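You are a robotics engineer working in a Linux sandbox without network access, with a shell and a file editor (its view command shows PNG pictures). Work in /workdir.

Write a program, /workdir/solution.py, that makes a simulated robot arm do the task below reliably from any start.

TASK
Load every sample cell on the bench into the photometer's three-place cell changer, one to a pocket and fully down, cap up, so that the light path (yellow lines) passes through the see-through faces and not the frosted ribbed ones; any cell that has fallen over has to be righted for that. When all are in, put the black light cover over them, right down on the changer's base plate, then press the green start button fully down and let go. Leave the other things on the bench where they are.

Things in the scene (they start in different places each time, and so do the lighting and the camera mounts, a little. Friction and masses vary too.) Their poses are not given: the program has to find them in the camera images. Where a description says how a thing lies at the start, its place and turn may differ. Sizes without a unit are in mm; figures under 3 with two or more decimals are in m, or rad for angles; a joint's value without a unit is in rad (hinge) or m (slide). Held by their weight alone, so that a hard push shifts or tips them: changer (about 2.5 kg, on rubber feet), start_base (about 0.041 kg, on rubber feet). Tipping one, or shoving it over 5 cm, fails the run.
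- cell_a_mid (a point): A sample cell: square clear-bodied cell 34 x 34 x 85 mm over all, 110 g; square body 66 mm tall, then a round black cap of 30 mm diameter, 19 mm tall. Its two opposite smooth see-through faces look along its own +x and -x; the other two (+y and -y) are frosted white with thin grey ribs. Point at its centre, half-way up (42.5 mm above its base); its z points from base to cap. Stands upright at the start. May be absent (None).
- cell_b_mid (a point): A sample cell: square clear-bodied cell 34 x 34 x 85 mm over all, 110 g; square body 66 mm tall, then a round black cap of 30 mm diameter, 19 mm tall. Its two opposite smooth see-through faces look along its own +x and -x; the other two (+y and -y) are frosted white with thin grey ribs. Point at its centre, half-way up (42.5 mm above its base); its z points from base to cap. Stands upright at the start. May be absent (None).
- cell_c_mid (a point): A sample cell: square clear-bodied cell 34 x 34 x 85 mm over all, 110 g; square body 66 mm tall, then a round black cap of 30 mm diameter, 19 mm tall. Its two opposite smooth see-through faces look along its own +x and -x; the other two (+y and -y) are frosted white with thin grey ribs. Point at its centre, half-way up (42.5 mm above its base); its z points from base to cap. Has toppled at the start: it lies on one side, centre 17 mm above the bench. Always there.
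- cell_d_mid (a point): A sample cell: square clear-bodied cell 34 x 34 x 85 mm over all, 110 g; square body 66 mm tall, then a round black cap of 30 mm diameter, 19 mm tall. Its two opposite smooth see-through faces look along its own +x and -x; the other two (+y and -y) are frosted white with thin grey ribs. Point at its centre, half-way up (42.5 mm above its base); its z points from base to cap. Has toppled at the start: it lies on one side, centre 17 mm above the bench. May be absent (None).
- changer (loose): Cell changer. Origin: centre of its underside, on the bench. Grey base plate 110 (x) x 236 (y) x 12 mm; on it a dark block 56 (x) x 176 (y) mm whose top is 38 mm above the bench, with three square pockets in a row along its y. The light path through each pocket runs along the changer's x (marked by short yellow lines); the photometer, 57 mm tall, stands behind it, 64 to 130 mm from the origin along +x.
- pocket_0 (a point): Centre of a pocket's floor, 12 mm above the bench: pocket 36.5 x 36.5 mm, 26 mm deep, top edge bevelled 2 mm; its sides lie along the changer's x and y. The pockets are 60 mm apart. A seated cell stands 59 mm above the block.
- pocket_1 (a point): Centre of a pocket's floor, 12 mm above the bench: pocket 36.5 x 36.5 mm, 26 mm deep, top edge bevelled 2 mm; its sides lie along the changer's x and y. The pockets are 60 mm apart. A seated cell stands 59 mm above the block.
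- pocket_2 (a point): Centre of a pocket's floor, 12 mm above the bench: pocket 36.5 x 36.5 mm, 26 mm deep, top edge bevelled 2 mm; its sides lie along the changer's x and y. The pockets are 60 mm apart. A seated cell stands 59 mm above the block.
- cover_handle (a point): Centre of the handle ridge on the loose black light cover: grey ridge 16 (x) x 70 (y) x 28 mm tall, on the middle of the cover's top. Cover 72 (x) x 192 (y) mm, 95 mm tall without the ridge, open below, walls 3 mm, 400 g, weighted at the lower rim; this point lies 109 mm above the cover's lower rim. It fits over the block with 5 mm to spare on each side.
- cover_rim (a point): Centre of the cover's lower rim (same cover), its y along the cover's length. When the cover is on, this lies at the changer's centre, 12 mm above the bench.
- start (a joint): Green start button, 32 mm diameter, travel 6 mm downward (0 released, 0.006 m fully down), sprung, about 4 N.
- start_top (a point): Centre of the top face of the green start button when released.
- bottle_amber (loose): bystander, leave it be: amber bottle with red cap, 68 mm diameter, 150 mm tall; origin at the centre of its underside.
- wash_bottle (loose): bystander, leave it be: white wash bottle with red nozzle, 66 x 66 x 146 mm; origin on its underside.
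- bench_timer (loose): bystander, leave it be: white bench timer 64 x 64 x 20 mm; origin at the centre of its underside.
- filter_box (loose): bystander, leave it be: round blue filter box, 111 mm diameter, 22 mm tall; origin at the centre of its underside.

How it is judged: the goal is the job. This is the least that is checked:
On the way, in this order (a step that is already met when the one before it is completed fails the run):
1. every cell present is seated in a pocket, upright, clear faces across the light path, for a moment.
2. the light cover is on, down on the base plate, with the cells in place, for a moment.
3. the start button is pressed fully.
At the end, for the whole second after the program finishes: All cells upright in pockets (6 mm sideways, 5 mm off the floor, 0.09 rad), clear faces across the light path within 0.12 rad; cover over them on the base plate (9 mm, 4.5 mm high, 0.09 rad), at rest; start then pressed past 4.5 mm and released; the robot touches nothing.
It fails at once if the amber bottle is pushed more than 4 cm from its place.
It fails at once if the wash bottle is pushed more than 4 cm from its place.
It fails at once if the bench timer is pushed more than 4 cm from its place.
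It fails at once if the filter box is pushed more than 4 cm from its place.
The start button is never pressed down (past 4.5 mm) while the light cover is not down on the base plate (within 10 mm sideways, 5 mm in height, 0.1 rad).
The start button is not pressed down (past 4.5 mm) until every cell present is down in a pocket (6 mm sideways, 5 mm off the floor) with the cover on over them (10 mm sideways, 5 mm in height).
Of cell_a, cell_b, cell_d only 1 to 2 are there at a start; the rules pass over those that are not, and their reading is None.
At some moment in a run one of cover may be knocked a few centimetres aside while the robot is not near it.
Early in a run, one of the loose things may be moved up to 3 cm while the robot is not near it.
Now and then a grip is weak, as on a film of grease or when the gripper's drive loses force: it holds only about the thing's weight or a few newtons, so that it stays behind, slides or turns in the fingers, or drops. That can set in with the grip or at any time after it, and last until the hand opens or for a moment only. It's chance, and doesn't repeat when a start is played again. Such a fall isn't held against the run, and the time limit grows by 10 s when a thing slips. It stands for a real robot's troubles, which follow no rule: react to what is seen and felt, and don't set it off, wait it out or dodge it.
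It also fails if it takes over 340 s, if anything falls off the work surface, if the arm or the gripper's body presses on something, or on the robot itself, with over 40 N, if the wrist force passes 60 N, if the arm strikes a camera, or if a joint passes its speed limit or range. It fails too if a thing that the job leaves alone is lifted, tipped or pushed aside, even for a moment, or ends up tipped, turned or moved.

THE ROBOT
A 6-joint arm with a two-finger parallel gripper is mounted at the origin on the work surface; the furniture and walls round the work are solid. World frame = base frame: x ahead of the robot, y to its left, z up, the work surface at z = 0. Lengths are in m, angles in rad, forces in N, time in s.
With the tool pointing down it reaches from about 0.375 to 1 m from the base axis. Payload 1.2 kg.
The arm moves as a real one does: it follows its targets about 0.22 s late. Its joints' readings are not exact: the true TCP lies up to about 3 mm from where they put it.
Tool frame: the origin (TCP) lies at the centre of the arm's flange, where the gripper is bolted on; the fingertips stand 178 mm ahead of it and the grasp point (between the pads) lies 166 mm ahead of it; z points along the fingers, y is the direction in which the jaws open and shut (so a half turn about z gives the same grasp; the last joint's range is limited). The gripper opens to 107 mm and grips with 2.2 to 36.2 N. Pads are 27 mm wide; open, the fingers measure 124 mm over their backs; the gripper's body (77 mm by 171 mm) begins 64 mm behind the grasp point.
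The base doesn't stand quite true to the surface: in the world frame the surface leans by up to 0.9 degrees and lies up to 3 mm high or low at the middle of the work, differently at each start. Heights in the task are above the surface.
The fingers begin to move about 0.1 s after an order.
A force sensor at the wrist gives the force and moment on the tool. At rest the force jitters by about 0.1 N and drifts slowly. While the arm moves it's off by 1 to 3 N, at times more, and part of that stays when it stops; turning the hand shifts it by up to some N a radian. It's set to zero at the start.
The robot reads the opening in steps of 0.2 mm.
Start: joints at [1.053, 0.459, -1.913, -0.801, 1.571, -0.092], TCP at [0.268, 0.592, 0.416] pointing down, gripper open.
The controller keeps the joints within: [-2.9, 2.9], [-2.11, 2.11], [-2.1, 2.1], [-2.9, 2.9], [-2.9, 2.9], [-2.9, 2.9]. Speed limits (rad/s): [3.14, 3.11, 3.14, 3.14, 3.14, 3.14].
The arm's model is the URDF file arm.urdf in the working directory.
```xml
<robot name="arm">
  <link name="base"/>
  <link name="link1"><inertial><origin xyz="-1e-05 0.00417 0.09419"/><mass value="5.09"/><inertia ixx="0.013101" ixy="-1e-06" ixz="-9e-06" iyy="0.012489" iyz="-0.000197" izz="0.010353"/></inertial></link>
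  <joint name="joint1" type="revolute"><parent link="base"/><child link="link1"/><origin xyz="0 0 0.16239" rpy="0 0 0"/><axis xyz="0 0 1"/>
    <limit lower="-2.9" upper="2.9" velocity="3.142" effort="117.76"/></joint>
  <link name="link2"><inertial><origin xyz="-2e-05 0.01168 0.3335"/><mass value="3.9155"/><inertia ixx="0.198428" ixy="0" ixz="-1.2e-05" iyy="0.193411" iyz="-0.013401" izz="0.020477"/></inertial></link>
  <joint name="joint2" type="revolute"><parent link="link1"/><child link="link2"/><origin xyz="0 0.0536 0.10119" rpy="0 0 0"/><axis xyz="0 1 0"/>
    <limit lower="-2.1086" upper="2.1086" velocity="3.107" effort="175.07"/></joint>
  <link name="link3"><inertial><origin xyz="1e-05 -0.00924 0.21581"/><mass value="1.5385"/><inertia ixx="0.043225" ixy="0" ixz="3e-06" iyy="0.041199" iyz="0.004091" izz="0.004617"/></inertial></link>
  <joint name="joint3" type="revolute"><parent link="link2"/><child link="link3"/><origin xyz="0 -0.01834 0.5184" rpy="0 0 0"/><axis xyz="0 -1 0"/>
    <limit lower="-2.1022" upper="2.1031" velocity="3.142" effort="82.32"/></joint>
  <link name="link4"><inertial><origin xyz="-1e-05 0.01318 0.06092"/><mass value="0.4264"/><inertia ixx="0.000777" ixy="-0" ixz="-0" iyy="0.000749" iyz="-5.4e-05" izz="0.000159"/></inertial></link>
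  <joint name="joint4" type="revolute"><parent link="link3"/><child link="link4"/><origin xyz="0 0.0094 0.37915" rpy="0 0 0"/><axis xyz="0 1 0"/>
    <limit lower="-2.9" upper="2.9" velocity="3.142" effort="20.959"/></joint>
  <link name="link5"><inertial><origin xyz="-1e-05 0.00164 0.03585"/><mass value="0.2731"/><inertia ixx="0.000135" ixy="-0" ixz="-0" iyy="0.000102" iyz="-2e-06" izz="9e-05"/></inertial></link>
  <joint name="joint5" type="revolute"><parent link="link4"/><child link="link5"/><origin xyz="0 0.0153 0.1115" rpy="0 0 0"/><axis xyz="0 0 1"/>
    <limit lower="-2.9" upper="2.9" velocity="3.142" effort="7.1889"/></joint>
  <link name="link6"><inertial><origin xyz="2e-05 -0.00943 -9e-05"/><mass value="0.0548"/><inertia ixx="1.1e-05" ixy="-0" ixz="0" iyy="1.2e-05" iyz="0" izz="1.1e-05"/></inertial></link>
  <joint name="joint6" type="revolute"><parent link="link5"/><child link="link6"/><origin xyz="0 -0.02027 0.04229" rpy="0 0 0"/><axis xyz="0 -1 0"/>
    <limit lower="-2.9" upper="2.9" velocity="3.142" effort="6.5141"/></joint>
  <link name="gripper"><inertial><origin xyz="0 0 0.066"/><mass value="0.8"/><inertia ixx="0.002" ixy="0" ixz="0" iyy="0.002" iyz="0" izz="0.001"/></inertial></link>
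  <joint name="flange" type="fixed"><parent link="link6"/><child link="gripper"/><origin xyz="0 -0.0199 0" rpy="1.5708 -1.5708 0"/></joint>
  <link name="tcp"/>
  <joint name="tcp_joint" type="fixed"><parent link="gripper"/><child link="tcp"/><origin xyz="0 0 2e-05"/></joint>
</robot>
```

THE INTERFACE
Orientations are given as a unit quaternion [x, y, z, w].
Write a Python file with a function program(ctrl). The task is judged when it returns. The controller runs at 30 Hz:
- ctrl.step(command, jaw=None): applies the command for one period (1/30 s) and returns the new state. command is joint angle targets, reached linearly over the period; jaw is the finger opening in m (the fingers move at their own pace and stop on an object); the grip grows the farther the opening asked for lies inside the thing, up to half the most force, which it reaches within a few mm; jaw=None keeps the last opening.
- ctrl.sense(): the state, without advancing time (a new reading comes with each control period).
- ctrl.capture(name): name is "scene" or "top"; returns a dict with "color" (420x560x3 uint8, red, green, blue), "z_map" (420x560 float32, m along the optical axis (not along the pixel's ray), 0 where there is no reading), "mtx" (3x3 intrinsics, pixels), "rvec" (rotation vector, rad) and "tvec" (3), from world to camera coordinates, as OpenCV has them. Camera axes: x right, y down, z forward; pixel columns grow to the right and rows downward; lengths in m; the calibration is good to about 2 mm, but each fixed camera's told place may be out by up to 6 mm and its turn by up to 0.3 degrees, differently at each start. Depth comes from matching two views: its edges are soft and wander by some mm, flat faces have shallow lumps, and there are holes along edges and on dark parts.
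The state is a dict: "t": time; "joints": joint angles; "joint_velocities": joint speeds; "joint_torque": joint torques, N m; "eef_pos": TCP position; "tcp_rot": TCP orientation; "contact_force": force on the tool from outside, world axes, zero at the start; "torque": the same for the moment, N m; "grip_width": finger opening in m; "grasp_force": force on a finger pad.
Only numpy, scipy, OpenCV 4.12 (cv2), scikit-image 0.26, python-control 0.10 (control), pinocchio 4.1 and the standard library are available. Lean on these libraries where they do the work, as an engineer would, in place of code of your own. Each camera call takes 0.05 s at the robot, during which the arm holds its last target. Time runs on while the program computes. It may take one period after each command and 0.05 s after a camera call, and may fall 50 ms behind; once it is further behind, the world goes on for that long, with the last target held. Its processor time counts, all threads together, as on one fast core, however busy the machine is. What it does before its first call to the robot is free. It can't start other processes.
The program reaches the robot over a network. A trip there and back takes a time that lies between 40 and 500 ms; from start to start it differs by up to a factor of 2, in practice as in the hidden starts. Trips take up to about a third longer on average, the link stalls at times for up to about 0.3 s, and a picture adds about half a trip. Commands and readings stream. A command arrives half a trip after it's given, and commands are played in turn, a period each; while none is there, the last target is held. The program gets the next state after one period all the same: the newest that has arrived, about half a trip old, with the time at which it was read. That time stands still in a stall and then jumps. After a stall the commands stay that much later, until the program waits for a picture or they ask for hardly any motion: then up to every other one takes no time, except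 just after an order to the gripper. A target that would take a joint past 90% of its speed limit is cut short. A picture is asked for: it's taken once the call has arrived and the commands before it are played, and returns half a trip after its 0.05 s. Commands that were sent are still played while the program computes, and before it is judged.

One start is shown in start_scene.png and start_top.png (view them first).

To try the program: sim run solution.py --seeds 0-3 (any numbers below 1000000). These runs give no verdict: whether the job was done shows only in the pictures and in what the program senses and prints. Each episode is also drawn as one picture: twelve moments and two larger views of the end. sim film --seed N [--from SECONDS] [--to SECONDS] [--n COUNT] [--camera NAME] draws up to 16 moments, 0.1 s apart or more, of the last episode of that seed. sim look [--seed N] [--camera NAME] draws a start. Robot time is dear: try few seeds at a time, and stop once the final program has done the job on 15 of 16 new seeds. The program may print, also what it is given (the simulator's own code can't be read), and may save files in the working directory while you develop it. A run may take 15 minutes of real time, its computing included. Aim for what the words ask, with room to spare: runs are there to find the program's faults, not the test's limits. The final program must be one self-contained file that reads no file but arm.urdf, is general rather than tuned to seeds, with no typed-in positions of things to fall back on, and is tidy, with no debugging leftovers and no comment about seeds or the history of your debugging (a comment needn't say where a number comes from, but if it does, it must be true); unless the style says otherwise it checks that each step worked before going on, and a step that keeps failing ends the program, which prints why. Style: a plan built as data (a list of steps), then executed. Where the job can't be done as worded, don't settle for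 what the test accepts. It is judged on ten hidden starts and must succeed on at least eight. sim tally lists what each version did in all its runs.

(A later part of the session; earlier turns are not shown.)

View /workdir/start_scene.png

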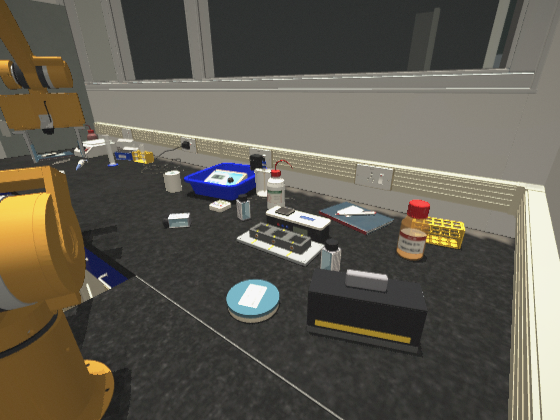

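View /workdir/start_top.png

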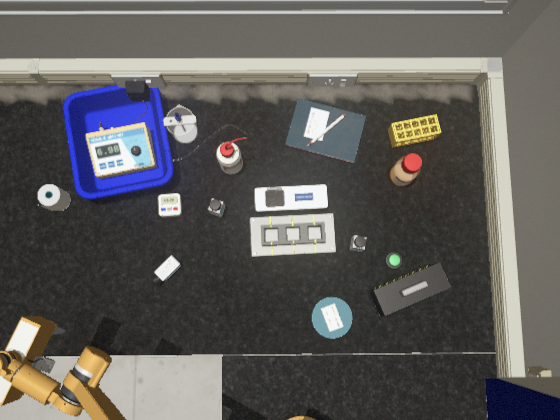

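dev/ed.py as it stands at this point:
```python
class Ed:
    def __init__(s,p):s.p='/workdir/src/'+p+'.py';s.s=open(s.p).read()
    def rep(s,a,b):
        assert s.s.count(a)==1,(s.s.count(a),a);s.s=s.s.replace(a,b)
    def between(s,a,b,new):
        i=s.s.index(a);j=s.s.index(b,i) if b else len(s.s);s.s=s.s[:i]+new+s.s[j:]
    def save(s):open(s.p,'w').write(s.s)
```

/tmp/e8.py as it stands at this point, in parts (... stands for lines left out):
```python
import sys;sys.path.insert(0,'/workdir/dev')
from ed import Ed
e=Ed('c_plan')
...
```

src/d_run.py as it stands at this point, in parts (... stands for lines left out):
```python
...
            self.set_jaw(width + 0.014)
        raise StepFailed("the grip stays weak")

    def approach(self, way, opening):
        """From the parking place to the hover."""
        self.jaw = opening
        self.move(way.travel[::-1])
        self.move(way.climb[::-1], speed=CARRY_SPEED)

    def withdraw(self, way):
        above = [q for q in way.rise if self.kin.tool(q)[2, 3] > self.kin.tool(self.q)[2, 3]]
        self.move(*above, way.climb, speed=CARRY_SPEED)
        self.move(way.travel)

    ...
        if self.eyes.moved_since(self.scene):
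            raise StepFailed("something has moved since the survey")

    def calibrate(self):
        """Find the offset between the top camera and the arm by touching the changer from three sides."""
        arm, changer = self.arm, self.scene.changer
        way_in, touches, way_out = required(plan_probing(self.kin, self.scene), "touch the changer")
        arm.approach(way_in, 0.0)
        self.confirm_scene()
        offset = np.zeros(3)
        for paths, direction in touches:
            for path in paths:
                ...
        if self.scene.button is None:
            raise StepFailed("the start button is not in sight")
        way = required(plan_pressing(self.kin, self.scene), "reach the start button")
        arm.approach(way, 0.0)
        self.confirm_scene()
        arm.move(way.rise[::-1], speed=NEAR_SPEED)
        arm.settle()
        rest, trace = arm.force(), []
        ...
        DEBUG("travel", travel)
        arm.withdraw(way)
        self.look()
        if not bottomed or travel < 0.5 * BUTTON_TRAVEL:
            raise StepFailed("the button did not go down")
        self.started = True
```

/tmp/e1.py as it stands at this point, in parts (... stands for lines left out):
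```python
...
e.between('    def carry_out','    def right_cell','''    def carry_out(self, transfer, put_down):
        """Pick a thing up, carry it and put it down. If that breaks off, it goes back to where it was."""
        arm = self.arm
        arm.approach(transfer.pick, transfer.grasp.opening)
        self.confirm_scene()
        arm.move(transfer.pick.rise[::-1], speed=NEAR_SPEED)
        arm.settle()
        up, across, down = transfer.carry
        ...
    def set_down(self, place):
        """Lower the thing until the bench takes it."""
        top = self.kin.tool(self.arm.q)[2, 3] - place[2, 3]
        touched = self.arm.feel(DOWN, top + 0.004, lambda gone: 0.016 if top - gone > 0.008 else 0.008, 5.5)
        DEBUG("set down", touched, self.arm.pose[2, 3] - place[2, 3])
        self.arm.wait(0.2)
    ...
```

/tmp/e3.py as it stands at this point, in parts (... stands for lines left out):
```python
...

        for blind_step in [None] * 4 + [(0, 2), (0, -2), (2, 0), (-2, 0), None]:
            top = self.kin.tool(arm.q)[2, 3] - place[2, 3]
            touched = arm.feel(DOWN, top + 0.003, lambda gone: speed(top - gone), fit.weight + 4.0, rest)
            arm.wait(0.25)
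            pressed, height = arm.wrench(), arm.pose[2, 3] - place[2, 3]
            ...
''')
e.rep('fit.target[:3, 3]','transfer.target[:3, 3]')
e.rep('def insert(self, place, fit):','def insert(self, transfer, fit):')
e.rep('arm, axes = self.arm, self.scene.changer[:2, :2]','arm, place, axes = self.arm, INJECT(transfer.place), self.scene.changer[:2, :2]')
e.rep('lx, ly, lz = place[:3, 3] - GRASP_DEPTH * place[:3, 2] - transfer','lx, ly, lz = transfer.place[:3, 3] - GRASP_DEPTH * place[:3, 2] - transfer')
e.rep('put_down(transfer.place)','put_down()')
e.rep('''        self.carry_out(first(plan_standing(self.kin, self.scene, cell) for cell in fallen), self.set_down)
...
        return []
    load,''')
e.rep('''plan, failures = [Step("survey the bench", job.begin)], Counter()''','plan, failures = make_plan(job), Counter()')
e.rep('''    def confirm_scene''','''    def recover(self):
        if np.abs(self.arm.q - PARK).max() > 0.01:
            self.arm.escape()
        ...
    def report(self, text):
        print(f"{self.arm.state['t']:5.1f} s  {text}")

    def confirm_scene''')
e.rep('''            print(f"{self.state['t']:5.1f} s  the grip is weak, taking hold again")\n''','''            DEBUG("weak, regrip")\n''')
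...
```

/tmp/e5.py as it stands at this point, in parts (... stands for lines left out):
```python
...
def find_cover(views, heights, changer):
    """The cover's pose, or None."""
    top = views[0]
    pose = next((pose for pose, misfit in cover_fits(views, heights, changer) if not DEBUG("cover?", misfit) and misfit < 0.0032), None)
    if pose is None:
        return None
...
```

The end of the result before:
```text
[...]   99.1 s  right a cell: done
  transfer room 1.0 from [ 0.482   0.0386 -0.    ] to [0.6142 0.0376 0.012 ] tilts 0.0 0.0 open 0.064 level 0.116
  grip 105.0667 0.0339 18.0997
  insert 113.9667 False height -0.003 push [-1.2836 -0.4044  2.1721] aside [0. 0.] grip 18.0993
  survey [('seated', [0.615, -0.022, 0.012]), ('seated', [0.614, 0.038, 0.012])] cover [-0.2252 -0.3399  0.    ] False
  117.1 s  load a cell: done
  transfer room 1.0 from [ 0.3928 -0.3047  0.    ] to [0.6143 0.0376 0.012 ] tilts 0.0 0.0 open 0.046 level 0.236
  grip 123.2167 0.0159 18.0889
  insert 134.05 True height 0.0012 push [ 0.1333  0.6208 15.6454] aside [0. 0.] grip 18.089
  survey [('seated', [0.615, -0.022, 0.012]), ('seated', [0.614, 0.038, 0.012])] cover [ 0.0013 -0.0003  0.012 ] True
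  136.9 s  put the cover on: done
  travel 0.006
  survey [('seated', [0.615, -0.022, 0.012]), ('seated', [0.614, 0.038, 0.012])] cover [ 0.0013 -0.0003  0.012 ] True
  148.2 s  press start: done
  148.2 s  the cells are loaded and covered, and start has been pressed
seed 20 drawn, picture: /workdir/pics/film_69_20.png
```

```bash
cd /workdir; cat > /tmp/e13.py <<'E'
import sys;sys.path.insert(0,'/workdir/dev')
from ed import Ed
e=Ed('d_run')
e.between('    def approach(self, way, opening):','    def withdraw','')
e.s=e.s.replace('''        arm.approach(way_in, 0.0)
        self.confirm_scene()
''','''        self.approach(way_in, 0.0)
''').replace('''        arm.approach(transfer.pick, transfer.grasp.opening)
        self.confirm_scene()
''','''        self.approach(transfer.pick, transfer.grasp.opening)
''').replace('''        arm.approach(way, 0.0)
        self.confirm_scene()
''','''        self.approach(way, 0.0)
''')
e.between('    def confirm_scene','    def calibrate','''    def approach(self, way, opening):
        """From the parking place to the hover, making sure on the way that the survey still holds."""
        self.arm.jaw = opening
        for path, speed in ((way.travel, FREE_SPEED), (way.climb, CARRY_SPEED)):
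            self.arm.move(path[::-1], speed=speed)
            if self.eyes.moved_since(self.scene):
                raise StepFailed("something has moved since the survey")

''')
e.rep('0.5 * BUTTON_TRAVEL','0.7 * BUTTON_TRAVEL')
e.save()
E
python3 /tmp/e13.py
cat > dev/build.py <<'E'
import re,glob
s=''.join(open(f).read() for f in sorted(glob.glob('/workdir/src/?_*.py')))
s=s.replace('not DEBUG("cover?", misfit) and ','').replace('INJECT(transfer.place)','transfer.place').replace('touched = self.arm.feel','self.arm.feel').replace('touched = arm.feel','arm.feel')
s=''.join(l for l in s.splitlines(True) if not re.match(r'\s*(DEBUG|LOG|SNAP)\(|\s*self\.top = top',l) and '# DEV' not in l)
assert not re.search('DEBUG|INJECT|SNAP',s)
open('/workdir/solution.py','w').write(s)
E
python3 dev/build.py; python3 -c "import solution"; awk 'length>120{print FILENAME": "FNR": "length}' solution.py | wc -l; wc -l solution.py; sed -n '1,60p;125,520p' solution.py
```

```bash
cd /workdir; sed -n '/moving the arm/,$p' solution.py; awk 'length>120{print FNR": "$0}' solution.py
```

```text
7
1466 solution.py
"""Load the sample cells into the photometer's changer, cover them and press start.

The arm parks aside and surveys the bench with both cameras, builds a list of steps from what it
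sees, and executes it. Every step is checked; after a failed one the rest of the list is built anew.
All poses are 4x4 matrices in the bench frame, whose z = 0 is the bench top. Units: m, rad, N, s.
"""
from collections import Counter, defaultdict, deque
from dataclasses import dataclass
from itertools import islice, product
from typing import Callable

import cv2
import numpy as np
import pinocchio as pin
from scipy import ndimage
from scipy.optimize import least_squares
from scipy.spatial.transform import Rotation
from scipy.special import expit

cv2.setNumThreads(1)

# Things. A box is (low corner, high corner) in its owner's frame.
CELL_WIDTH, CELL_BODY, CELL_HEIGHT, CAP_RADIUS = 0.034, 0.066, 0.085, 0.015
CELL_BOX = ((-0.017, -0.017, 0.0), (0.017, 0.017, CELL_BODY))  # origin: centre of the base
CAP_BOX = ((-0.015, -0.015, CELL_BODY), (0.015, 0.015, CELL_HEIGHT))
PLATE_TOP, BLOCK_TOP = 0.012, 0.038
PLATE_BOX = ((-0.055, -0.118, 0.0), (0.055, 0.118, PLATE_TOP))
BLOCK_BOX = ((-0.028, -0.088, PLATE_TOP), (0.028, 0.088, BLOCK_TOP))
PHOTOMETER_BOX = ((0.064, -0.095, 0.0), (0.130, 0.095, 0.057))
POCKET_YS, POCKET_WIDTH, POCKET_DEPTH = (-0.06, 0.0, 0.06), 0.0365, 0.026
COVER_TOP = 0.095
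COVER_BOX = ((-0.036, -0.096, 0.0), (0.036, 0.096, COVER_TOP))  # origin: centre of the rim
HANDLE_BOX = ((-0.008, -0.035, COVER_TOP), (0.008, 0.035, 0.123))
CELL_BOXES, COVER_BOXES = (CELL_BOX, CAP_BOX), (COVER_BOX, HANDLE_BOX)
BUTTON_RADIUS, BUTTON_TRAVEL = 0.016, 0.006
NOZZLE_TOP = 0.175

# The map of the bench covers the arm's working area.
MAP_ORIGIN, MAP_SHAPE, MAP_STEP = np.array([0.1, -0.66]), (250, 360), 0.004
WORK_RADII = (0.30, 0.86)


class StepFailed(Exception):
    """A step did not work; the job may go on from a new survey."""


class Detour(StepFailed):
    """A step had to move something first, and is still to be done."""


# ---------------------------------------------------------------- geometry

def shift(x=0.0, y=0.0, z=0.0):
    pose = np.eye(4)
    pose[:3, 3] = x, y, z
    return pose


def turn(rotvec, about=(0.0, 0.0, 0.0)):
    pose = np.eye(4)
def round_solid(radius, low, high):
    angles = np.linspace(0, 2 * np.pi, 12, endpoint=False)
    sides, top, _ = prism_faces(1.02 * radius * np.c_[np.cos(angles), np.sin(angles)], low, high)
    return [("side", face) for face in sides] + [("top", top)]


# ---------------------------------------------------------------- vision

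class View:
    """Several pictures from one camera, merged and placed in the bench frame."""

    def __init__(self, shots, correction):
        self.color = np.mean([s["color"] for s in shots], axis=0, dtype=np.float32)
        depths = np.array([s["z_map"] for s in shots])
        readings = (depths > 0).sum(0)
        self.valid = readings > 0
        self.depth = depths.sum(0) / np.maximum(readings, 1)
        self.mtx = np.asarray(shots[0]["mtx"])
        self.pose = correction @ np.linalg.inv(shift(*np.ravel(shots[0]["tvec"])) @ turn(np.ravel(shots[0]["rvec"])))
        rows, columns = np.indices(self.depth.shape)
        self.rays = np.dstack([columns, rows, np.ones_like(rows)]) @ np.linalg.inv(self.mtx).T
        self.points = apply(self.pose, self.rays * self.depth[..., None])
        step = cv2.morphologyEx(self.depth.astype(np.float32), cv2.MORPH_GRADIENT, np.ones((3, 3)))
        self.smooth = self.valid & (step < 0.025)

    def project(self, points):
        """Pixel coordinates and depths of points."""
        image = local(self.pose, points) @ self.mtx.T
        return image[..., :2] / image[..., 2:], image[..., 2]

    def sample(self, image, points):
        pixels = np.rint(self.project(points)[0]).astype(int)
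        return image[np.clip(pixels[:, 1], 0, image.shape[0] - 1), np.clip(pixels[:, 0], 0, image.shape[1] - 1)]


def in_work_area(points):
    radius = np.hypot(points[..., 0], points[..., 1])
    return (radius > WORK_RADII[0]) & (radius < WORK_RADII[1]) & (points[..., 0] > 0.25) & (np.abs(points[..., 1]) < 0.62)


def bench_levelling(view):
    """The correction that brings the bench top, as this view has it, to z = 0."""
    points = view.points[view.smooth & in_work_area(view.points) & (np.abs(view.points[..., 2]) < 0.025)][::5]
    middle = np.median(points, axis=0)
    points = points - middle
    a, b, c = least_squares(lambda p: points[:, :2] @ p[:2] + p[2] - points[:, 2], np.zeros(3),
                            loss="cauchy", f_scale=0.002).x
    return shift(middle[0], middle[1], -c) @ turn((-b, a, 0)) @ shift(*-middle)


MAP_POINTS = np.dstack([*(np.indices(MAP_SHAPE) * MAP_STEP + MAP_ORIGIN[:, None, None]), np.zeros(MAP_SHAPE)])


def map_index(points):
    index = np.rint((points[..., :2] - MAP_ORIGIN) / MAP_STEP).astype(int)
    return np.clip(index[..., 0], 0, MAP_SHAPE[0] - 1), np.clip(index[..., 1], 0, MAP_SHAPE[1] - 1)


def disc(radius):
    size = 2 * round(radius / MAP_STEP) + 1
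    return cv2.getStructuringElement(cv2.MORPH_ELLIPSE, (size, size))


def footprint(pose, boxes, margin=0.0):
    """Map mask of what lies under boxes at a pose."""
    mask = np.zeros(MAP_SHAPE, np.uint8)
    for box in boxes:
        corners = (apply(pose, list(product(*zip(*box))))[:, :2] - MAP_ORIGIN) / MAP_STEP
        cv2.fillConvexPoly(mask, cv2.convexHull(np.rint(corners[:, ::-1] * 16).astype(np.int32)), 1, shift=4)
    return cv2.dilate(mask, disc(margin)) > 0


def height_map(view):
    """Heights over the bench from the top view, without the parked arm and what hangs overhead; -1 where unseen."""
    x, _, z = np.moveaxis(view.points, -1, 0)
    aloft = view.valid & (x < 0.4) & (z > 0.19)
    points = view.points[view.valid & ~ndimage.binary_dilation(aloft, iterations=5)]
    index = np.ravel_multi_index(map_index(points), MAP_SHAPE)
    count = np.bincount(index, minlength=np.prod(MAP_SHAPE)).reshape(MAP_SHAPE)
    total = np.bincount(index, points[:, 2], count.size).reshape(MAP_SHAPE)
    gap, nearest = ndimage.distance_transform_edt(count == 0, return_indices=True)
    heights = (total / np.maximum(count, 1))[tuple(nearest)]
    heights[gap * MAP_STEP > 0.03] = -1.0
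    heights = cv2.medianBlur(heights.astype(np.float32), 3)

    # The wash bottle's red nozzle is too thin for the depth picture, so it is put in by its colour.
    red = (view.color[..., 0] > 1.7 * view.color[..., 1:].max(-1)) & (view.color[..., 0] > 70)
    labels, _ = ndimage.label(red, np.ones((3, 3)))
    tall = view.smooth & red & (z > 0.13)
    nozzle = np.isin(labels, labels[tall]) & ~ndimage.binary_dilation(tall, iterations=2)
    rays, eye = view.rays[nozzle] @ view.pose[:3, :3].T, view.pose[:3, 3]
    np.maximum.at(heights, map_index(eye + rays * (NOZZLE_TOP - 0.01 - eye[2]) / rays[:, 2:]), NOZZLE_TOP)
    return heights


def fit_outline(view, solids, pose, blurs=(1.6, 0.7), keep=None):
    """Refine x, y and yaw of a pose by drawing its solids, back to front, over the colour picture.

    Every face and the background take the colour that suits them best, so lighting hardly matters.
    keep selects pixels by their 3-D points. Returns the pose and the share of contrast left unexplained.
    """
    pixels, depths = view.project(apply(pose, np.vstack([f for solid in solids for _, f in solid])))
    region = np.zeros(view.depth.shape, np.uint8)
    cv2.fillConvexPoly(region, cv2.convexHull(np.rint(pixels).astype(np.int32)), 1)
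    reach = 2 * int(2 + 1.5 * blurs[0]) + 1
    region = cv2.dilate(region, np.ones((reach, reach))) > 0
    region &= ~(view.valid & (view.depth < depths.min() - 0.03))
    if keep is not None:
        region &= keep(view.points)
    rows, columns = np.nonzero(region)
    if len(rows) < 40:
        return pose, 1.0
    grid = np.c_[columns, rows].astype(np.float32)

    def moved(p):
        return shift(p[0], p[1]) @ turn((0, 0, p[2]), pose[:3, 3]) @ pose

    def misfit(p, blur, colors):
        layers, at = {"background": np.ones(len(grid), np.float32)}, moved(p)
        for number, solid in enumerate(solids):
            drawn = Counter()
            for name, face in solid:
                corners = view.project(apply(at, face))[0].astype(np.float32)
                edges = np.roll(corners, -1, 0) - corners
                inward = edges[:, ::-1] * np.float32([1, -1])
                offsets = (inward * corners).sum(1)
                if offsets.sum() < -0.5:
                    scale = 1.7 / blur / np.linalg.norm(edges, axis=1)
                    drawn[number, name] += expit((grid @ inward.T - offsets) * scale).prod(1)
            hidden = np.clip(sum(drawn.values()), 0, 1)
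            layers = {key: layer * (1 - hidden) for key, layer in layers.items()} | drawn
        cover = np.column_stack(list(layers.values())).astype(float)
        paint = np.linalg.solve(cover.T @ cover + 0.05 * np.eye(len(layers)), cover.T @ colors)
        return (cover @ paint - colors).ravel()

    p, size = np.zeros(3), np.ptp(np.vstack([f for _, f in solids[0]]), axis=0).max()
    unit = np.array([0.001, 0.001, 0.002 / size])
    for blur in blurs:
        colors = cv2.GaussianBlur(view.color, (0, 0), np.sqrt(max(blur ** 2 - 0.4, 0.1)))[rows, columns]
        fit = least_squares(lambda u: misfit((u - 100) * unit, blur, colors), 100 + p / unit, diff_step=1e-3,
                            loss="soft_l1", f_scale=15, max_nfev=10, ftol=1e-3, xtol=2e-4)
        p = (fit.x - 100) * unit
    return moved(p), np.mean(fit.fun ** 2) / np.mean(colors.var(axis=0))


def fit_points(points, distance, pose, centre):
    """Refine all of a pose so that depth points lie on the shape. Returns the pose and the mean misfit."""
    pivot = apply(pose, centre)

    def moved(p):
        return shift(*p[:3]) @ turn(p[3:], pivot) @ pose

    fit = least_squares(lambda p: np.r_[distance(local(moved(p), points)), 0.5 * p[:3], 0.015 * p[3:]], np.zeros(6),
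                        x_scale=[0.003] * 3 + [0.1] * 3, loss="cauchy", f_scale=0.002, max_nfev=20, ftol=1e-3)
    return moved(fit.x), np.minimum(np.abs(fit.fun[:-6]), 0.008).mean()


def blobs(mask):
    """For each patch of a map mask: the patch, its centre, its length and width, and its heading."""
    labels, count = ndimage.label(cv2.morphologyEx(mask.astype(np.uint8), cv2.MORPH_OPEN, np.ones((3, 3))))
    for label in range(1, count + 1):
        patch = labels == label
        centre, size, angle = cv2.minAreaRect(MAP_POINTS[patch][:, :2].astype(np.float32))
        if in_work_area(np.array(centre)):
            heading = np.radians(angle) + (np.pi / 2 if size[1] > size[0] else 0)
            yield patch, np.array(centre), max(size) + MAP_STEP, min(size) + MAP_STEP, heading


def changer_heights(pose, points, margin=0.0, pockets=True):
    """Height of the changer's top over points."""
    x, y, _ = np.moveaxis(local(pose, points), -1, 0)
    heights = np.zeros(x.shape, np.float32)
    for low, high in (PLATE_BOX, BLOCK_BOX, PHOTOMETER_BOX):
        heights[(x > low[0] - margin) & (x < high[0] + margin) & (np.abs(y) < high[1] + margin)] = high[2]
    for pocket_y in POCKET_YS if pockets else ():
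        heights[np.maximum(np.abs(x), np.abs(y - pocket_y)) < POCKET_WIDTH / 2 - margin] = PLATE_TOP
    return heights


def find_changer(top, heights, last):
    """Match the changer's heights to the map, near its last pose if there is one, then fit its base plate."""
    half, hidden_cost = 36, 0.014 ** 2
    window = np.dstack([*(np.indices((2 * half + 1,) * 2) - half) * MAP_STEP, np.zeros((2 * half + 1,) * 2)])
    centres = MAP_POINTS[half:-half, half:-half]
    seen = 1 - cv2.dilate((heights > 0.075).astype(np.float32), disc(0.012))
    low = np.clip(heights, 0, 0.045) * seen
    allowed = in_work_area(centres) if last is None else np.linalg.norm(centres - last[:3, 3], axis=-1) < 0.06
    matches = []
    for yaw in np.arange(-np.pi, np.pi, 0.1) if last is None else yaw_of(last) + np.arange(-3, 4) * 0.07:
        near = (changer_heights(planar(0, 0, yaw), window, 0.012) > 0).astype(np.float32)
        model = np.minimum(cv2.GaussianBlur(changer_heights(planar(0, 0, yaw), window), (0, 0), 1.2), 0.045) * near
        terms = (low ** 2 + (1 - seen) * hidden_cost, near), (low, -2 * model), (seen, model ** 2)
        squares = sum(cv2.matchTemplate(image, kernel, cv2.TM_CCORR) for image, kernel in terms) / near.sum()
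        best, _, (column, row), _ = cv2.minMaxLoc(squares, allowed.astype(np.uint8))
        matches.append((best, *centres[row, column, :2], yaw))
    misfit, x, y, yaw = min(matches)
    if last is None and misfit > 0.8 * hidden_cost:
        raise StepFailed("the changer is not in sight")
    pose = planar(x, y, yaw)

    def on_rim(points):  # the base plate's outline stays in sight whatever stands on the block
        at = local(pose, points)
        return (at[..., 2] < 0.025) & (box_distance(BLOCK_BOX, at) > 0.012)

    for blurs in ((2.0,), (1.2, 0.7)):
        pose = fit_outline(top, [box_solid(PLATE_BOX)], pose, blurs, on_rim)[0]
    return pose


def cover_distance(points):
    return np.minimum(box_distance(COVER_BOX, points), box_distance(HANDLE_BOX, points))


def points_over(views, mask, floor, most=500):
    """Depth points of the views that lie over a map mask and above a map of heights."""
    rows, columns = np.nonzero(mask)
    low, high = MAP_POINTS[rows.min(), columns.min()], MAP_POINTS[rows.max(), columns.max()]
    found = []
    for view in views:
        x, y, z = np.moveaxis(view.points, -1, 0)
        points = view.points[view.smooth & (x > low[0]) & (x < high[0]) & (y > low[1]) & (y < high[1]) & (z < 0.25)]
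        index = map_index(points)
        points = points[mask[index] & (points[:, 2] > floor[index] + 0.008)]
        found.append(points[::1 + len(points) // most])
    return np.vstack(found)


def cover_fits(views, heights, changer):
    """Poses and misfits of the cover on each high, broad patch of the map, the likeliest first."""
    top = views[0]
    dark = top.sample(top.color.max(-1), (MAP_POINTS + heights[..., None] * [0, 0, 1]).reshape(-1, 3)) < 130
    dark = cv2.morphologyEx(dark.reshape(MAP_SHAPE).astype(np.uint8), cv2.MORPH_CLOSE, disc(0.016)) > 0
    support = changer_heights(changer, MAP_POINTS, 0.008, pockets=False)
    for (low, high), allowed in product(((0.075, 0.142), (0.06, 0.25), (0.11, 0.25), (0.15, 0.25)), (True, dark)):
        band = ((heights > low) & (heights < high) & allowed).astype(np.uint8)
        for patch, centre, length, width, heading in blobs(cv2.morphologyEx(band, cv2.MORPH_OPEN, disc(0.02))):
            if 0.15 < length < 0.24 and 0.055 < width < 0.12:
                start = planar(*centre, heading - np.pi / 2, np.median(heights[patch]) - COVER_TOP)
                points = points_over(views, cv2.dilate(patch.astype(np.uint8), disc(0.012)) > 0, support)
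                pose, _ = fit_points(points, cover_distance, start, (0, 0, COVER_TOP))
                yield fit_points(points, cover_distance, pose, (0, 0, COVER_TOP))


def find_cover(views, heights, changer):
    """The cover's pose, or None."""
    top = views[0]
    pose = next((pose for pose, misfit in cover_fits(views, heights, changer) if misfit < 0.0032), None)
    if pose is None:
        return None
    rest = min((0.0, PLATE_TOP), key=lambda z: abs(z - pose[2, 3]))
    if tilt_of(pose) < 0.05 and abs(pose[2, 3] - rest) < 0.005:
        pose = planar(*apply(pose, (0, 0, COVER_TOP))[:2], yaw_of(pose), rest)
    lid = [box_solid(COVER_BOX), box_solid(HANDLE_BOX)]
    return fit_outline(top, lid, pose, keep=lambda p: box_distance(HANDLE_BOX, local(pose, p)) < 0.022)[0]


def find_button(top):
    """Centre of the green button's top, or None."""
    red, green, blue = np.moveaxis(top.color, -1, 0)
    mask = (green > 1.35 * red) & (green > 1.2 * blue) & (green > 60) & top.valid & in_work_area(top.points)
    labels, count = ndimage.label(mask & (top.points[..., 2] < 0.06))
    if count == 0:
        return None
    patch = labels == 1 + np.argmax(np.bincount(labels.ravel())[1:])
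    if patch.sum() < 40:
        return None
    height = np.median(top.points[ndimage.binary_erosion(patch, iterations=2)][:, 2])
    start = shift(*top.points[patch][:, :2].mean(0), height)
    return fit_outline(top, [round_solid(BUTTON_RADIUS, -BUTTON_TRAVEL, 0)], start)[0][:3, 3]


@dataclass
class Cell:
    pose: np.ndarray    # its x looks through the see-through faces
    state: str          # "seated" rightly in a pocket, "standing" ready to be loaded, or else "astray"
    pocket: int | None  # the pocket that it fills or blocks


CELL_SOLIDS = [box_solid(CELL_BOX), round_solid(CAP_RADIUS, CELL_BODY, CELL_HEIGHT)]
CELL_MIDDLE = np.array([0, 0, CELL_HEIGHT / 2])
SURE_EVIDENCE = 25  # pixels' worth of face colour that settle which way a cell is turned


def cell_distance(points):
    cap = np.maximum(np.hypot(points[:, 0], points[:, 1]) - CAP_RADIUS, np.abs(points[:, 2] - 0.07) - 0.015)
    return np.minimum(box_distance(CELL_BOX, points), cap)


def surface_color(view, pose, face):
    """Mean colour of the middle of a face and the number of pixels it rests on."""
    spread = np.array([(a, b) for a in np.linspace(0.25, 0.75, 4) for b in np.linspace(0.15, 0.85, 8)])
    corners = apply(pose, face)
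    across, along = corners[1] - corners[0], corners[3] - corners[0]
    points = corners[0] + spread @ [across, along]
    normal, sight = np.cross(across, along), view.pose[:3, 3] - points.mean(0)
    area = normal @ sight / np.linalg.norm(sight) ** 3 * view.mtx[0, 0] ** 2
    seen = view.sample(view.depth, points) > view.project(points)[1] - 0.015
    if area <= 0 or not seen.any():
        return np.ones(3), 0.0
    return view.sample(view.color, points)[seen].mean(0), area * seen.mean()


def window_evidence(views, white, pose):
    """Positive if the cell's x faces are the see-through ones, which look blue; negative if its y faces are."""
    evidence = 0.0
    for view in views:
        for number, face in CELL_SOLIDS[0][:4]:
            color, area = surface_color(view, pose, face)
            red, green, blue = color / white
            blueness = np.clip(((green + blue) / 2 / red - 1.03) / 0.05, -1, 1)
            evidence += max(area - 25, 0) * blueness * (-1) ** number
    return evidence


def brightness(view, pose, along):
    """How bright a cell looks at a height on its axis."""
    square = [(x, y, along) for x, y in product((-0.005, 0.0, 0.005), repeat=2)]
    return np.median(view.sample(view.color, apply(pose, square)).max(-1))


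def cap_is_up(top, pose, white):
    return brightness(top, pose, CELL_HEIGHT) < max(150, 0.9 * white.max())


def come_to_rest(pose, axis):
    """A cell's pose with one axis made vertical, put down on the bench or changer if it is about that high."""
    middle = apply(pose, CELL_MIDDLE)
    base = middle[2] - (CELL_HEIGHT if axis == 2 else CELL_WIDTH) / 2
    rest = min((0.0, PLATE_TOP, BLOCK_TOP), key=lambda z: abs(z - base))
    middle[2] += rest - base if abs(rest - base) < 0.007 else 0
    pose = levelled(pose, axis)
    return shift(*middle - apply(pose, CELL_MIDDLE)) @ pose


def fit_cell(top, heights, points, white, starts):
    """The pose of the cell that the depth points belong to, or None if they are something else.

    Depth gives the rough pose; if the cell stands or lies flat, its outline gives the exact one.
    """
    fits = [fit_points(points, cell_distance, start, CELL_MIDDLE) for start in starts]
    pose, misfit = min(fits, key=lambda fit: fit[1], default=(None, 1.0))
    if misfit > 0.0035:
        return None
    end_over_end = turn((np.pi, 0, 0), CELL_MIDDLE)
    pose = pose if pose[2, 2] > 0 else pose @ end_over_end

    on_bench = abs(pose[2, 3]) < 0.008  # only the changer can hold a cell at a small lean
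    if tilt_of(pose) < (0.38 if on_bench else 0.2):
        pose = come_to_rest(pose, 2)
        if not cap_is_up(top, pose, white):
            return pose @ end_over_end
        fits = [fit_outline(top, CELL_SOLIDS, pose @ turn((0, 0, yaw)), (1.2, 0.7)) for yaw in (0, 0.52, -0.52)]
        return min(fits, key=lambda fit: fit[1])[0]

    if pose[2, 2] < 0.2:
        pose = come_to_rest(pose, int(np.argmax(np.abs(pose[2, :2])))) @ shift(z=(CELL_HEIGHT - CELL_BODY) / 2)
        pose = fit_outline(top, CELL_SOLIDS[:1], pose, (2.5, 1.2, 0.7))[0]
        cap = np.array(list(product((-0.008, 0, 0.008), (-0.008, 0, 0.008), (0.070, 0.074, 0.078))))

        def missing_cap(candidate):
            lacking = candidate[2, 3] + CAP_RADIUS - heights[map_index(apply(candidate, cap))]
            return np.abs(lacking).mean() + 1e-4 * brightness(top, candidate, 0.077)

        pose = min(pose, pose @ turn((np.pi, 0, 0), (0, 0, CELL_BODY / 2)), key=missing_cap)
    else:
        pose = min(pose, pose @ end_over_end, key=lambda end: brightness(top, end, 0.075) - brightness(top, end, 0.02))
    return pose if pose[2, 2] > 0.7 or brightness(top, pose, 0.077) < 0.65 * brightness(top, pose, 0.03) else None


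def find_cells(top, side, heights, changer, cover):
    """Cells are patches of the right size and shape that stand clear of their surroundings and have a black end."""
    support = changer_heights(changer, MAP_POINTS, 0.006, pockets=False)
    free = np.ones(MAP_SHAPE, bool) if cover is None else ~footprint(cover, [COVER_BOX], 0.008)
    plate = apply(changer, list(product((-0.046, -0.04), (-0.1, -0.08, -0.03, 0.03, 0.08, 0.1), [PLATE_TOP])))
    white = np.median(top.sample(top.color, plate), axis=0)
    pockets = [changer @ shift(0, y, PLATE_TOP) for y in POCKET_YS]
    cells = []

    # A cap at just the right height all over a pocket's middle belongs to a cell that is fully down.
    for number, pocket in enumerate(pockets):
        middle = np.linalg.norm(MAP_POINTS[..., :2] - pocket[:2, 3], axis=-1) < 0.009
        cap = heights[middle] - PLATE_TOP - CELL_HEIGHT
        if free[middle].all() and -0.014 < np.median(cap) < 0.006 and np.percentile(cap, 15) > -0.025:
            evidence = window_evidence((top, side), white, pocket)
            good = evidence > -SURE_EVIDENCE and cap_is_up(top, pocket, white)
            cells.append(Cell(pocket, "seated" if good else "astray", number))
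            free &= ~footprint(pocket, [CELL_BOX], 0.012)

    for level in (0.025, 0.029, 0.044, 0.07):
        for patch, centre, length, width, heading in blobs((heights > np.maximum(level, support + 0.016)) & free):
            peak = np.percentile(heights[patch], 90)
            near, around = (cv2.dilate(patch.astype(np.uint8), disc(r)) > 0 for r in (0.008, 0.016))
            proud = peak - np.percentile(heights[around & ~near], 40)
            if not (0.02 < width < 0.065 and length < 0.11 and peak < 0.135 and proud > 0.02):
                continue
            starts = []
```

```text
# ---------------------------------------------------------------- moving the arm

PERIOD = 1 / 30
FREE_SPEED, CARRY_SPEED, NEAR_SPEED = 0.6, 0.22, 0.12    # peak tool speeds
JOINT_SPEEDS = np.array([1.4, 1.4, 1.6, 1.8, 1.8, 2.2])
COLLISION_FORCE = 14.0
FIRM_GRIP = 15.5    # a sound grip presses with 18 N


class Arm:
    def __init__(self, ctrl, kin):
        self.ctrl, self.kin = ctrl, kin
        self.state = ctrl.sense()
        self.q = np.array(self.state["joints"])     # the last target
        self.jaw = self.state["grip_width"]
        self.held_width = None
        self.wrenches = deque([np.zeros(6)], maxlen=6)

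    @property
    def pose(self):
        """The tool pose by the joints' readings."""
        return self.kin.tool(np.asarray(self.state["joints"]))

    def wrench(self, count=6):
        """Mean force and moment on the tool over the last readings."""
        return np.mean(list(self.wrenches)[-count:], axis=0)

    def force(self, count=6):
        return self.wrench(count)[:3]

    def tick(self, q=None):
        self.q = self.q if q is None else q
        self.state = self.ctrl.step(self.q, self.jaw)
        self.wrenches.append(np.r_[self.state["contact_force"], self.state["torque"]])
        if self.held_width is not None and self.state["grip_width"] < self.held_width - 0.006:
            self.held_width = None
            raise StepFailed("the thing slipped out of the fingers")

    def wait(self, seconds):
        for _ in range(round(seconds / PERIOD)):
            self.tick()

    def wait_for(self, condition, seconds):
        for _ in range(round(seconds / PERIOD)):
            if condition():
                return True
            self.tick()
        return False

    def settle(self, tolerance=0.0006):
        """Wait until the arm has caught up with its target."""
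        self.wait_for(lambda: np.abs(self.state["joints"] - self.q).max() < tolerance, 1.5)

    def move(self, *paths, speed=FREE_SPEED, guarded=True):
        """Follow joint paths as one motion from rest to rest, stopping if the hand runs into something."""
        path = np.vstack([self.q, *paths])
        tools = np.array([self.kin.tool(q)[:3, 3] for q in path])
        spans = np.maximum(np.abs(np.diff(path, axis=0) / JOINT_SPEEDS).max(1),
                           np.linalg.norm(np.diff(tools, axis=0), axis=1) / speed)
        knots = np.r_[0, np.cumsum(spans + 1e-9)]
        ramp = np.hanning(15 if self.held_width is None else 23)[1:-1]
        pace = np.convolve(np.ones(int(knots[-1] / PERIOD) + 1), ramp / ramp.sum())
        most = np.linalg.norm(self.force()) + COLLISION_FORCE
        for u in np.cumsum(pace) / pace.sum() * knots[-1]:
            self.tick(np.array([np.interp(u, knots, joint) for joint in path.T]))
            if guarded and np.linalg.norm(self.force(2)) > most:
                self.tick(np.array(self.state["joints"]))
                raise StepFailed("the hand ran into something")

    def go(self, pose, speed=NEAR_SPEED, guarded=True):
        path = self.kin.line(self.q, pose)
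        if path is None:
            raise StepFailed("a pose is out of reach")
        self.move(path, speed=speed, guarded=guarded)

    def feel(self, direction, distance, speed, limit, rest=None, watch=None):
        """Creep along a direction until the force against it passes a limit, and stop where that happened.

        speed is a number or a function of the distance gone. Returns whether it touched.
        """
        start, rest = self.kin.tool(self.q), self.force() if rest is None else rest
        gone, waited, stamp = 0.0, 0, None
        while waited < 20:
            fresh, stamp = self.state["t"] != stamp, self.state["t"]
            if fresh:  # no further into the unknown while the link is stalled
                gone = min(distance, gone + (speed(gone) if callable(speed) else speed) * PERIOD)
                waited += gone == distance
            q = self.kin.solve(shift(*np.multiply(direction, gone)) @ start, self.q, margin=0.0)
            if q is None:
                raise StepFailed("a pose is out of reach")
            self.tick(q)
            if watch:
                watch()
            if (rest - self.force(2)) @ direction > limit:
                reached = (self.pose[:3, 3] - start[:3, 3]) @ direction
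                self.tick(self.kin.solve(shift(*np.multiply(direction, reached)) @ start, self.q, margin=0.0))
                return True
        return False

    def set_jaw(self, opening):
        self.held_width, self.jaw = None, opening
        self.wait_for(lambda: abs(self.state["grip_width"] - opening) < 0.002, 1.5)

    @property
    def firm(self):
        return self.state["grasp_force"] > FIRM_GRIP

    def grip(self, width):
        """Close gently on a thing, so that it centres without being knocked; once more if the grip feels weak."""
        for _ in range(3):
            for self.jaw in np.arange(self.jaw, width - 0.012, -0.06 * PERIOD):
                self.tick()
            self.wait(0.55)
            if abs(self.state["grip_width"] - width) > 0.003:
                raise StepFailed(f"the fingers closed to {1000 * self.state['grip_width']:.0f} mm, not {1000 * width:.0f}")
            if self.firm:
                self.held_width = width
                return
            self.set_jaw(width + 0.014)
        raise StepFailed("the grip stays weak")

    def withdraw(self, way):
        above = [q for q in way.rise if self.kin.tool(q)[2, 3] > self.kin.tool(self.q)[2, 3]]
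        self.move(*above, way.climb, speed=CARRY_SPEED)
        self.move(way.travel)

    def escape(self):
        """Straight up from wherever a step broke off, then to the parking place."""
        self.wait(0.3)
        pose, path = self.kin.tool(self.q), [self.q]
        for height in np.arange(pose[2, 3] + 0.03, max(TRAVEL_HEIGHT, pose[2, 3]) + 0.06, 0.03):
            stretch = self.kin.line(path[-1], self.kin.within_reach(raised(pose, height)))
            if stretch is None:
                break
            path += list(stretch[1:])
        self.move(path, speed=CARRY_SPEED, guarded=False)
        self.move(joint_line(self.q, PARK), guarded=False)


# ---------------------------------------------------------------- the steps

DOWN = np.array([0, 0, -1.0])
MOST_FAILURES = 6


@dataclass
class Fit:
    """How a thing goes onto the changer."""
    weight: float
    half_size: tuple    # of its lower edge
    stride: float       # one step towards the edge that has caught; negative to step away from it


CELL_FIT, COVER_FIT = Fit(1.1, (0.017, 0.017), -0.002), Fit(4.0, (0.036, 0.096), 0.004)


class Job:
    """The skills. Each starts and ends with the arm parked and raises StepFailed if it does not work."""

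    def __init__(self, ctrl):
        self.kin = Kinematics()
        self.arm, self.eyes = Arm(ctrl, self.kin), Eyes(ctrl)
        self.scene = None
        self.cell_count, self.spots_used = 0, []
        self.calibrated = self.started = False

    def begin(self):
        self.arm.move(joint_line(self.arm.q, PARK))
        self.arm.settle(0.02)
        self.eyes.align()
        self.kin.world_from_bench = self.eyes.world_from_bench
        self.look()

    def look(self):
        self.arm.settle(0.05)
        self.scene = self.eyes.survey()
        if not self.calibrated:
            self.cell_count = max(self.cell_count, len(self.scene.cells))

    def recover(self):
        if np.abs(self.arm.q - PARK).max() > 0.01:
            self.arm.escape()
        if self.scene is not None:
            self.look()

    def report(self, text):
        print(f"{self.arm.state['t']:5.1f} s  {text}")

    def approach(self, way, opening):
        """From the parking place to the hover, making sure on the way that the survey still holds."""
        self.arm.jaw = opening
        for path, speed in ((way.travel, FREE_SPEED), (way.climb, CARRY_SPEED)):
            self.arm.move(path[::-1], speed=speed)
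            if self.eyes.moved_since(self.scene):
                raise StepFailed("something has moved since the survey")

    def calibrate(self):
        """Find the offset between the top camera and the arm by touching the changer from three sides."""
        arm, changer = self.arm, self.scene.changer
        way_in, touches, way_out = required(plan_probing(self.kin, self.scene), "touch the changer")
        self.approach(way_in, 0.0)
        offset = np.zeros(3)
        for paths, direction in touches:
            for path in paths:
                arm.move(path, speed=CARRY_SPEED)
            arm.settle(0.002)
            start = self.kin.tool(arm.q)
            if not arm.feel(direction, 2 * PROBE_GAP, 0.007, 3.0):
                raise StepFailed("the fingers did not find the changer")
            offset += direction * ((arm.pose[:3, 3] - start[:3, 3]) @ direction - PROBE_GAP)
            arm.go(start, guarded=False)
        arm.withdraw(way_out)
        self.look()
        change = np.linalg.norm(apply(self.scene.changer, BLOCK_BOX) - apply(changer, BLOCK_BOX), axis=1).max()
        if change > 0.0025:
            raise StepFailed("the changer moved while it was being touched")
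        self.kin.world_from_bench = self.kin.world_from_bench @ shift(*offset)
        self.calibrated = True

    def carry_out(self, transfer, put_down):
        """Pick a thing up, carry it and put it down. If that breaks off, it goes back to where it was."""
        arm = self.arm
        self.approach(transfer.pick, transfer.grasp.opening)
        arm.move(transfer.pick.rise[::-1], speed=NEAR_SPEED)
        arm.settle()
        up, across, down = transfer.carry
        try:
            arm.grip(transfer.grasp.width)
            arm.move(up, speed=NEAR_SPEED)
            if not arm.firm:
                raise StepFailed("the grip went weak while lifting")
            arm.move(across, speed=CARRY_SPEED)
            arm.move(down, speed=NEAR_SPEED)
            arm.settle()
            put_down()
        except StepFailed:
            if arm.held_width is not None:
                self.put_back(transfer)
            raise
        finally:
            arm.set_jaw(transfer.grasp.release)
        arm.withdraw(transfer.leave)
        self.look()

    def put_back(self, transfer):
        """Return the thing in the hand, a little higher than it came in case it hangs lower by now."""
        kin = self.kin
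        here, pick, carried = (kin.tool(q) for q in (self.arm.q, transfer.carry[0][0], transfer.carry[1][0]))
        poses = [shift(z=0.025) @ pick]
        if np.linalg.norm(here[:2, 3] - pick[:2, 3]) > 0.03 or tilt_of(np.linalg.inv(pick) @ here) > 0.32:
            poses = [raised(pose, carried[2, 3] + 0.02) for pose in (here, pick)] + poses
        for pose in poses:
            self.arm.go(kin.within_reach(pose))
        self.arm.settle()
        self.set_down(pick)

    def set_down(self, place):
        """Lower the thing until the bench takes it."""
        top = self.kin.tool(self.arm.q)[2, 3] - place[2, 3]
        self.arm.feel(DOWN, top + 0.004, lambda gone: 0.016 if top - gone > 0.008 else 0.008, 5.5)
        self.arm.wait(0.2)

    def insert(self, transfer, fit):
        """Lower the thing into a pocket, or over the block, stepping aside whenever it catches."""
        arm, place, axes = self.arm, transfer.place, self.scene.changer[:2, :2]
        rest, aside = arm.force(), np.zeros(2)

        def speed(height):
            return 0.008 if height < 0.006 or abs(height - POCKET_DEPTH) < 0.005 else 0.015

        for blind_step in [None] * 6 + [(0, 2), (0, -2), (2, 0), (-2, 0), None]:
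            top = self.kin.tool(arm.q)[2, 3] - place[2, 3]
            arm.feel(DOWN, top + 0.003, lambda gone: speed(top - gone), fit.weight + 4.0, rest)
            arm.wait(0.25)
            pressed, height = arm.wrench(), arm.pose[2, 3] - place[2, 3]
            if height < 0.004:
                return
            if pressed[2] - rest[2] < fit.weight + 1.5:
                continue  # it has slid off the bevel by itself
            if height < POCKET_DEPTH - 0.008 and np.linalg.norm(pressed[:2] - rest[:2]) < 3.0:
                return  # down early, because it has slid in the fingers
            arm.go(shift(z=0.004) @ self.kin.tool(arm.q), guarded=False)
            arm.wait(0.5)
            if blind_step is None:
                (fx, fy, fz), (mx, my, _) = np.split(pressed - arm.wrench(), 2)
                lx, ly, lz = transfer.place[:3, 3] - GRASP_DEPTH * place[:3, 2] - transfer.target[:3, 3]
                contact = np.array([lx - (my + lz * fx) / max(fz, 3.0), ly + (mx - lz * fy) / max(fz, 3.0)])
                edge = contact @ axes / fit.half_size
                aside = aside + fit.stride * edge / np.linalg.norm(edge)
            else:
                aside = fit.stride * np.array(blind_step)
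            arm.go(shift(*axes @ aside, height + 0.004) @ place)
        raise StepFailed("the thing does not go down")

    def undisturbed(self, cells):
        """The cells that are not where the arm has put them, and so may be better off somewhere else."""
        return [cell for cell in cells if all(np.linalg.norm(cell.pose[:3, 3] - spot) > 0.012 for spot in self.spots_used)]

    def first_possible(self, options):
        """The first (planning function, transfer) that works, out of options of (planning function, room, cells)."""
        for planning, room, cells in options:
            for cell in cells:
                transfer = planning(self.kin, self.scene, room, cell)
                if transfer:
                    return planning, transfer
        raise StepFailed("there is no clear way to take hold of a cell and move it")

    def move_aside(self, transfer):
        self.spots_used.append(transfer.target[:3, 3])
        self.carry_out(transfer, lambda: self.set_down(transfer.place))

    def right_cell(self):
        astray = self.scene.having("astray")
        options = [option for room in ROOMS
                   for option in ((plan_standing, room, astray), (plan_laying, room, self.undisturbed(astray)))]
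        planning, transfer = self.first_possible(options + [(plan_laying, TIGHT, astray), (plan_clearing, TIGHT, astray)])
        self.move_aside(transfer)
        if planning is not plan_standing:
            raise Detour("had to make room first")
        if len(self.scene.having("astray")) >= len(astray):
            raise StepFailed("the cell is not standing")

    def load_cell(self):
        standing, seated = self.scene.having("standing"), len(self.scene.having("seated"))
        options = [option for room in ROOMS
                   for option in ((plan_loading, room, standing), (plan_standing, room, self.undisturbed(standing)))]
        planning, transfer = self.first_possible(
            options + [(plan_standing, TIGHT, self.scene.having("astray") + standing), (plan_clearing, TIGHT, standing)])
        if planning is not plan_loading:
            self.move_aside(transfer)
            raise Detour("had to make room first")
        self.carry_out(transfer, lambda: self.insert(transfer, CELL_FIT))
        if len(self.scene.having("seated")) <= seated:
            raise StepFailed("the cell is not seated")

    def put_cover_on(self):
        if len(self.scene.having("seated")) < max(self.cell_count, len(self.scene.cells), 1):
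            raise StepFailed("a cell is not in its pocket")
        if self.scene.cover is None:
            raise StepFailed("the cover is not in sight")
        transfer = required(plan_covering(self.kin, self.scene, ROOMY) or plan_covering(self.kin, self.scene, TIGHT),
                            "carry the cover")
        self.carry_out(transfer, lambda: self.insert(transfer, COVER_FIT))
        if not self.scene.covered:
            raise StepFailed("the cover is not down on the base plate")

    def press_start(self):
        arm = self.arm
        if not self.scene.covered:
            raise StepFailed("the cover is not on")
        if self.scene.button is None:
            raise StepFailed("the start button is not in sight")
        way = required(plan_pressing(self.kin, self.scene), "reach the start button")
        self.approach(way, 0.0)
        arm.move(way.rise[::-1], speed=NEAR_SPEED)
        arm.settle()
        rest, trace = arm.force(), []
        bottomed = arm.feel(DOWN, 0.024, 0.006, 10.0, rest, lambda: trace.append((arm.pose[2, 3], (arm.force(2) - rest)[2])))
        arm.wait(0.3)
        heights, forces = np.array(trace).T
        travel = heights[forces < 0.8].min(initial=1.0) - heights[-1]
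        arm.withdraw(way)
        self.look()
        if not bottomed or travel < 0.7 * BUTTON_TRAVEL:
            raise StepFailed("the button did not go down")
        self.started = True


def required(motion, purpose):
    if not motion:
        raise StepFailed(f"there is no clear way to {purpose}")
    return motion


@dataclass
class Step:
    name: str
    action: Callable


def make_plan(job):
    """What is left to do, as a list of steps."""
    scene = job.scene
    if scene is None:
        return [Step("survey the bench", job.begin)]
    if job.started:
        return []
    load, right = Step("load a cell", job.load_cell), Step("right a cell", job.right_cell)
    plan = [] if job.calibrated else [Step("touch the changer", job.calibrate)]
    if not scene.covered:
        plan += [load] * len(scene.having("standing"))
        plan += [right, load] * len(scene.having("astray"))
        plan += [Step("put the cover on", job.put_cover_on)]
    return plan + [Step("press start", job.press_start)]


def program(ctrl):
    job = Job(ctrl)
    plan, setbacks = make_plan(job), defaultdict(Counter)
    while plan:
        step = plan.pop(0)
        try:
            step.action()
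            setbacks[step.name].clear()
            job.report(f"{step.name}: done")
        except StepFailed as reason:
            job.report(f"{step.name}: {reason}")
            if not isinstance(reason, Detour):
                job.recover()
            setbacks[step.name][type(reason)] += 1
            if max(setbacks[step.name].values()) == MOST_FAILURES:
                job.report(f"giving up on '{step.name}' after {MOST_FAILURES} tries: {reason}")
                return
            plan = []
        plan = plan or make_plan(job)
    job.report("the cells are loaded and covered, and start has been pressed")
162:     return (radius > WORK_RADII[0]) & (radius < WORK_RADII[1]) & (points[..., 0] > 0.25) & (np.abs(points[..., 1]) < 0.62)
617:         things = before.smooth & in_work_area(before.points) & (before.points[..., 2] > 0.008) & (before.points[..., 2] < 0.16)
1165:                 raise StepFailed(f"the fingers closed to {1000 * self.state['grip_width']:.0f} mm, not {1000 * width:.0f}")
1347:         return [cell for cell in cells if all(np.linalg.norm(cell.pose[:3, 3] - spot) > 0.012 for spot in self.spots_used)]
1366:         planning, transfer = self.first_possible(options + [(plan_laying, TIGHT, astray), (plan_clearing, TIGHT, astray)])
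1378:             options + [(plan_standing, TIGHT, self.scene.having("astray") + standing), (plan_clearing, TIGHT, standing)])
1408:         bottomed = arm.feel(DOWN, 0.024, 0.006, 10.0, rest, lambda: trace.append((arm.pose[2, 3], (arm.force(2) - rest)[2])))
```

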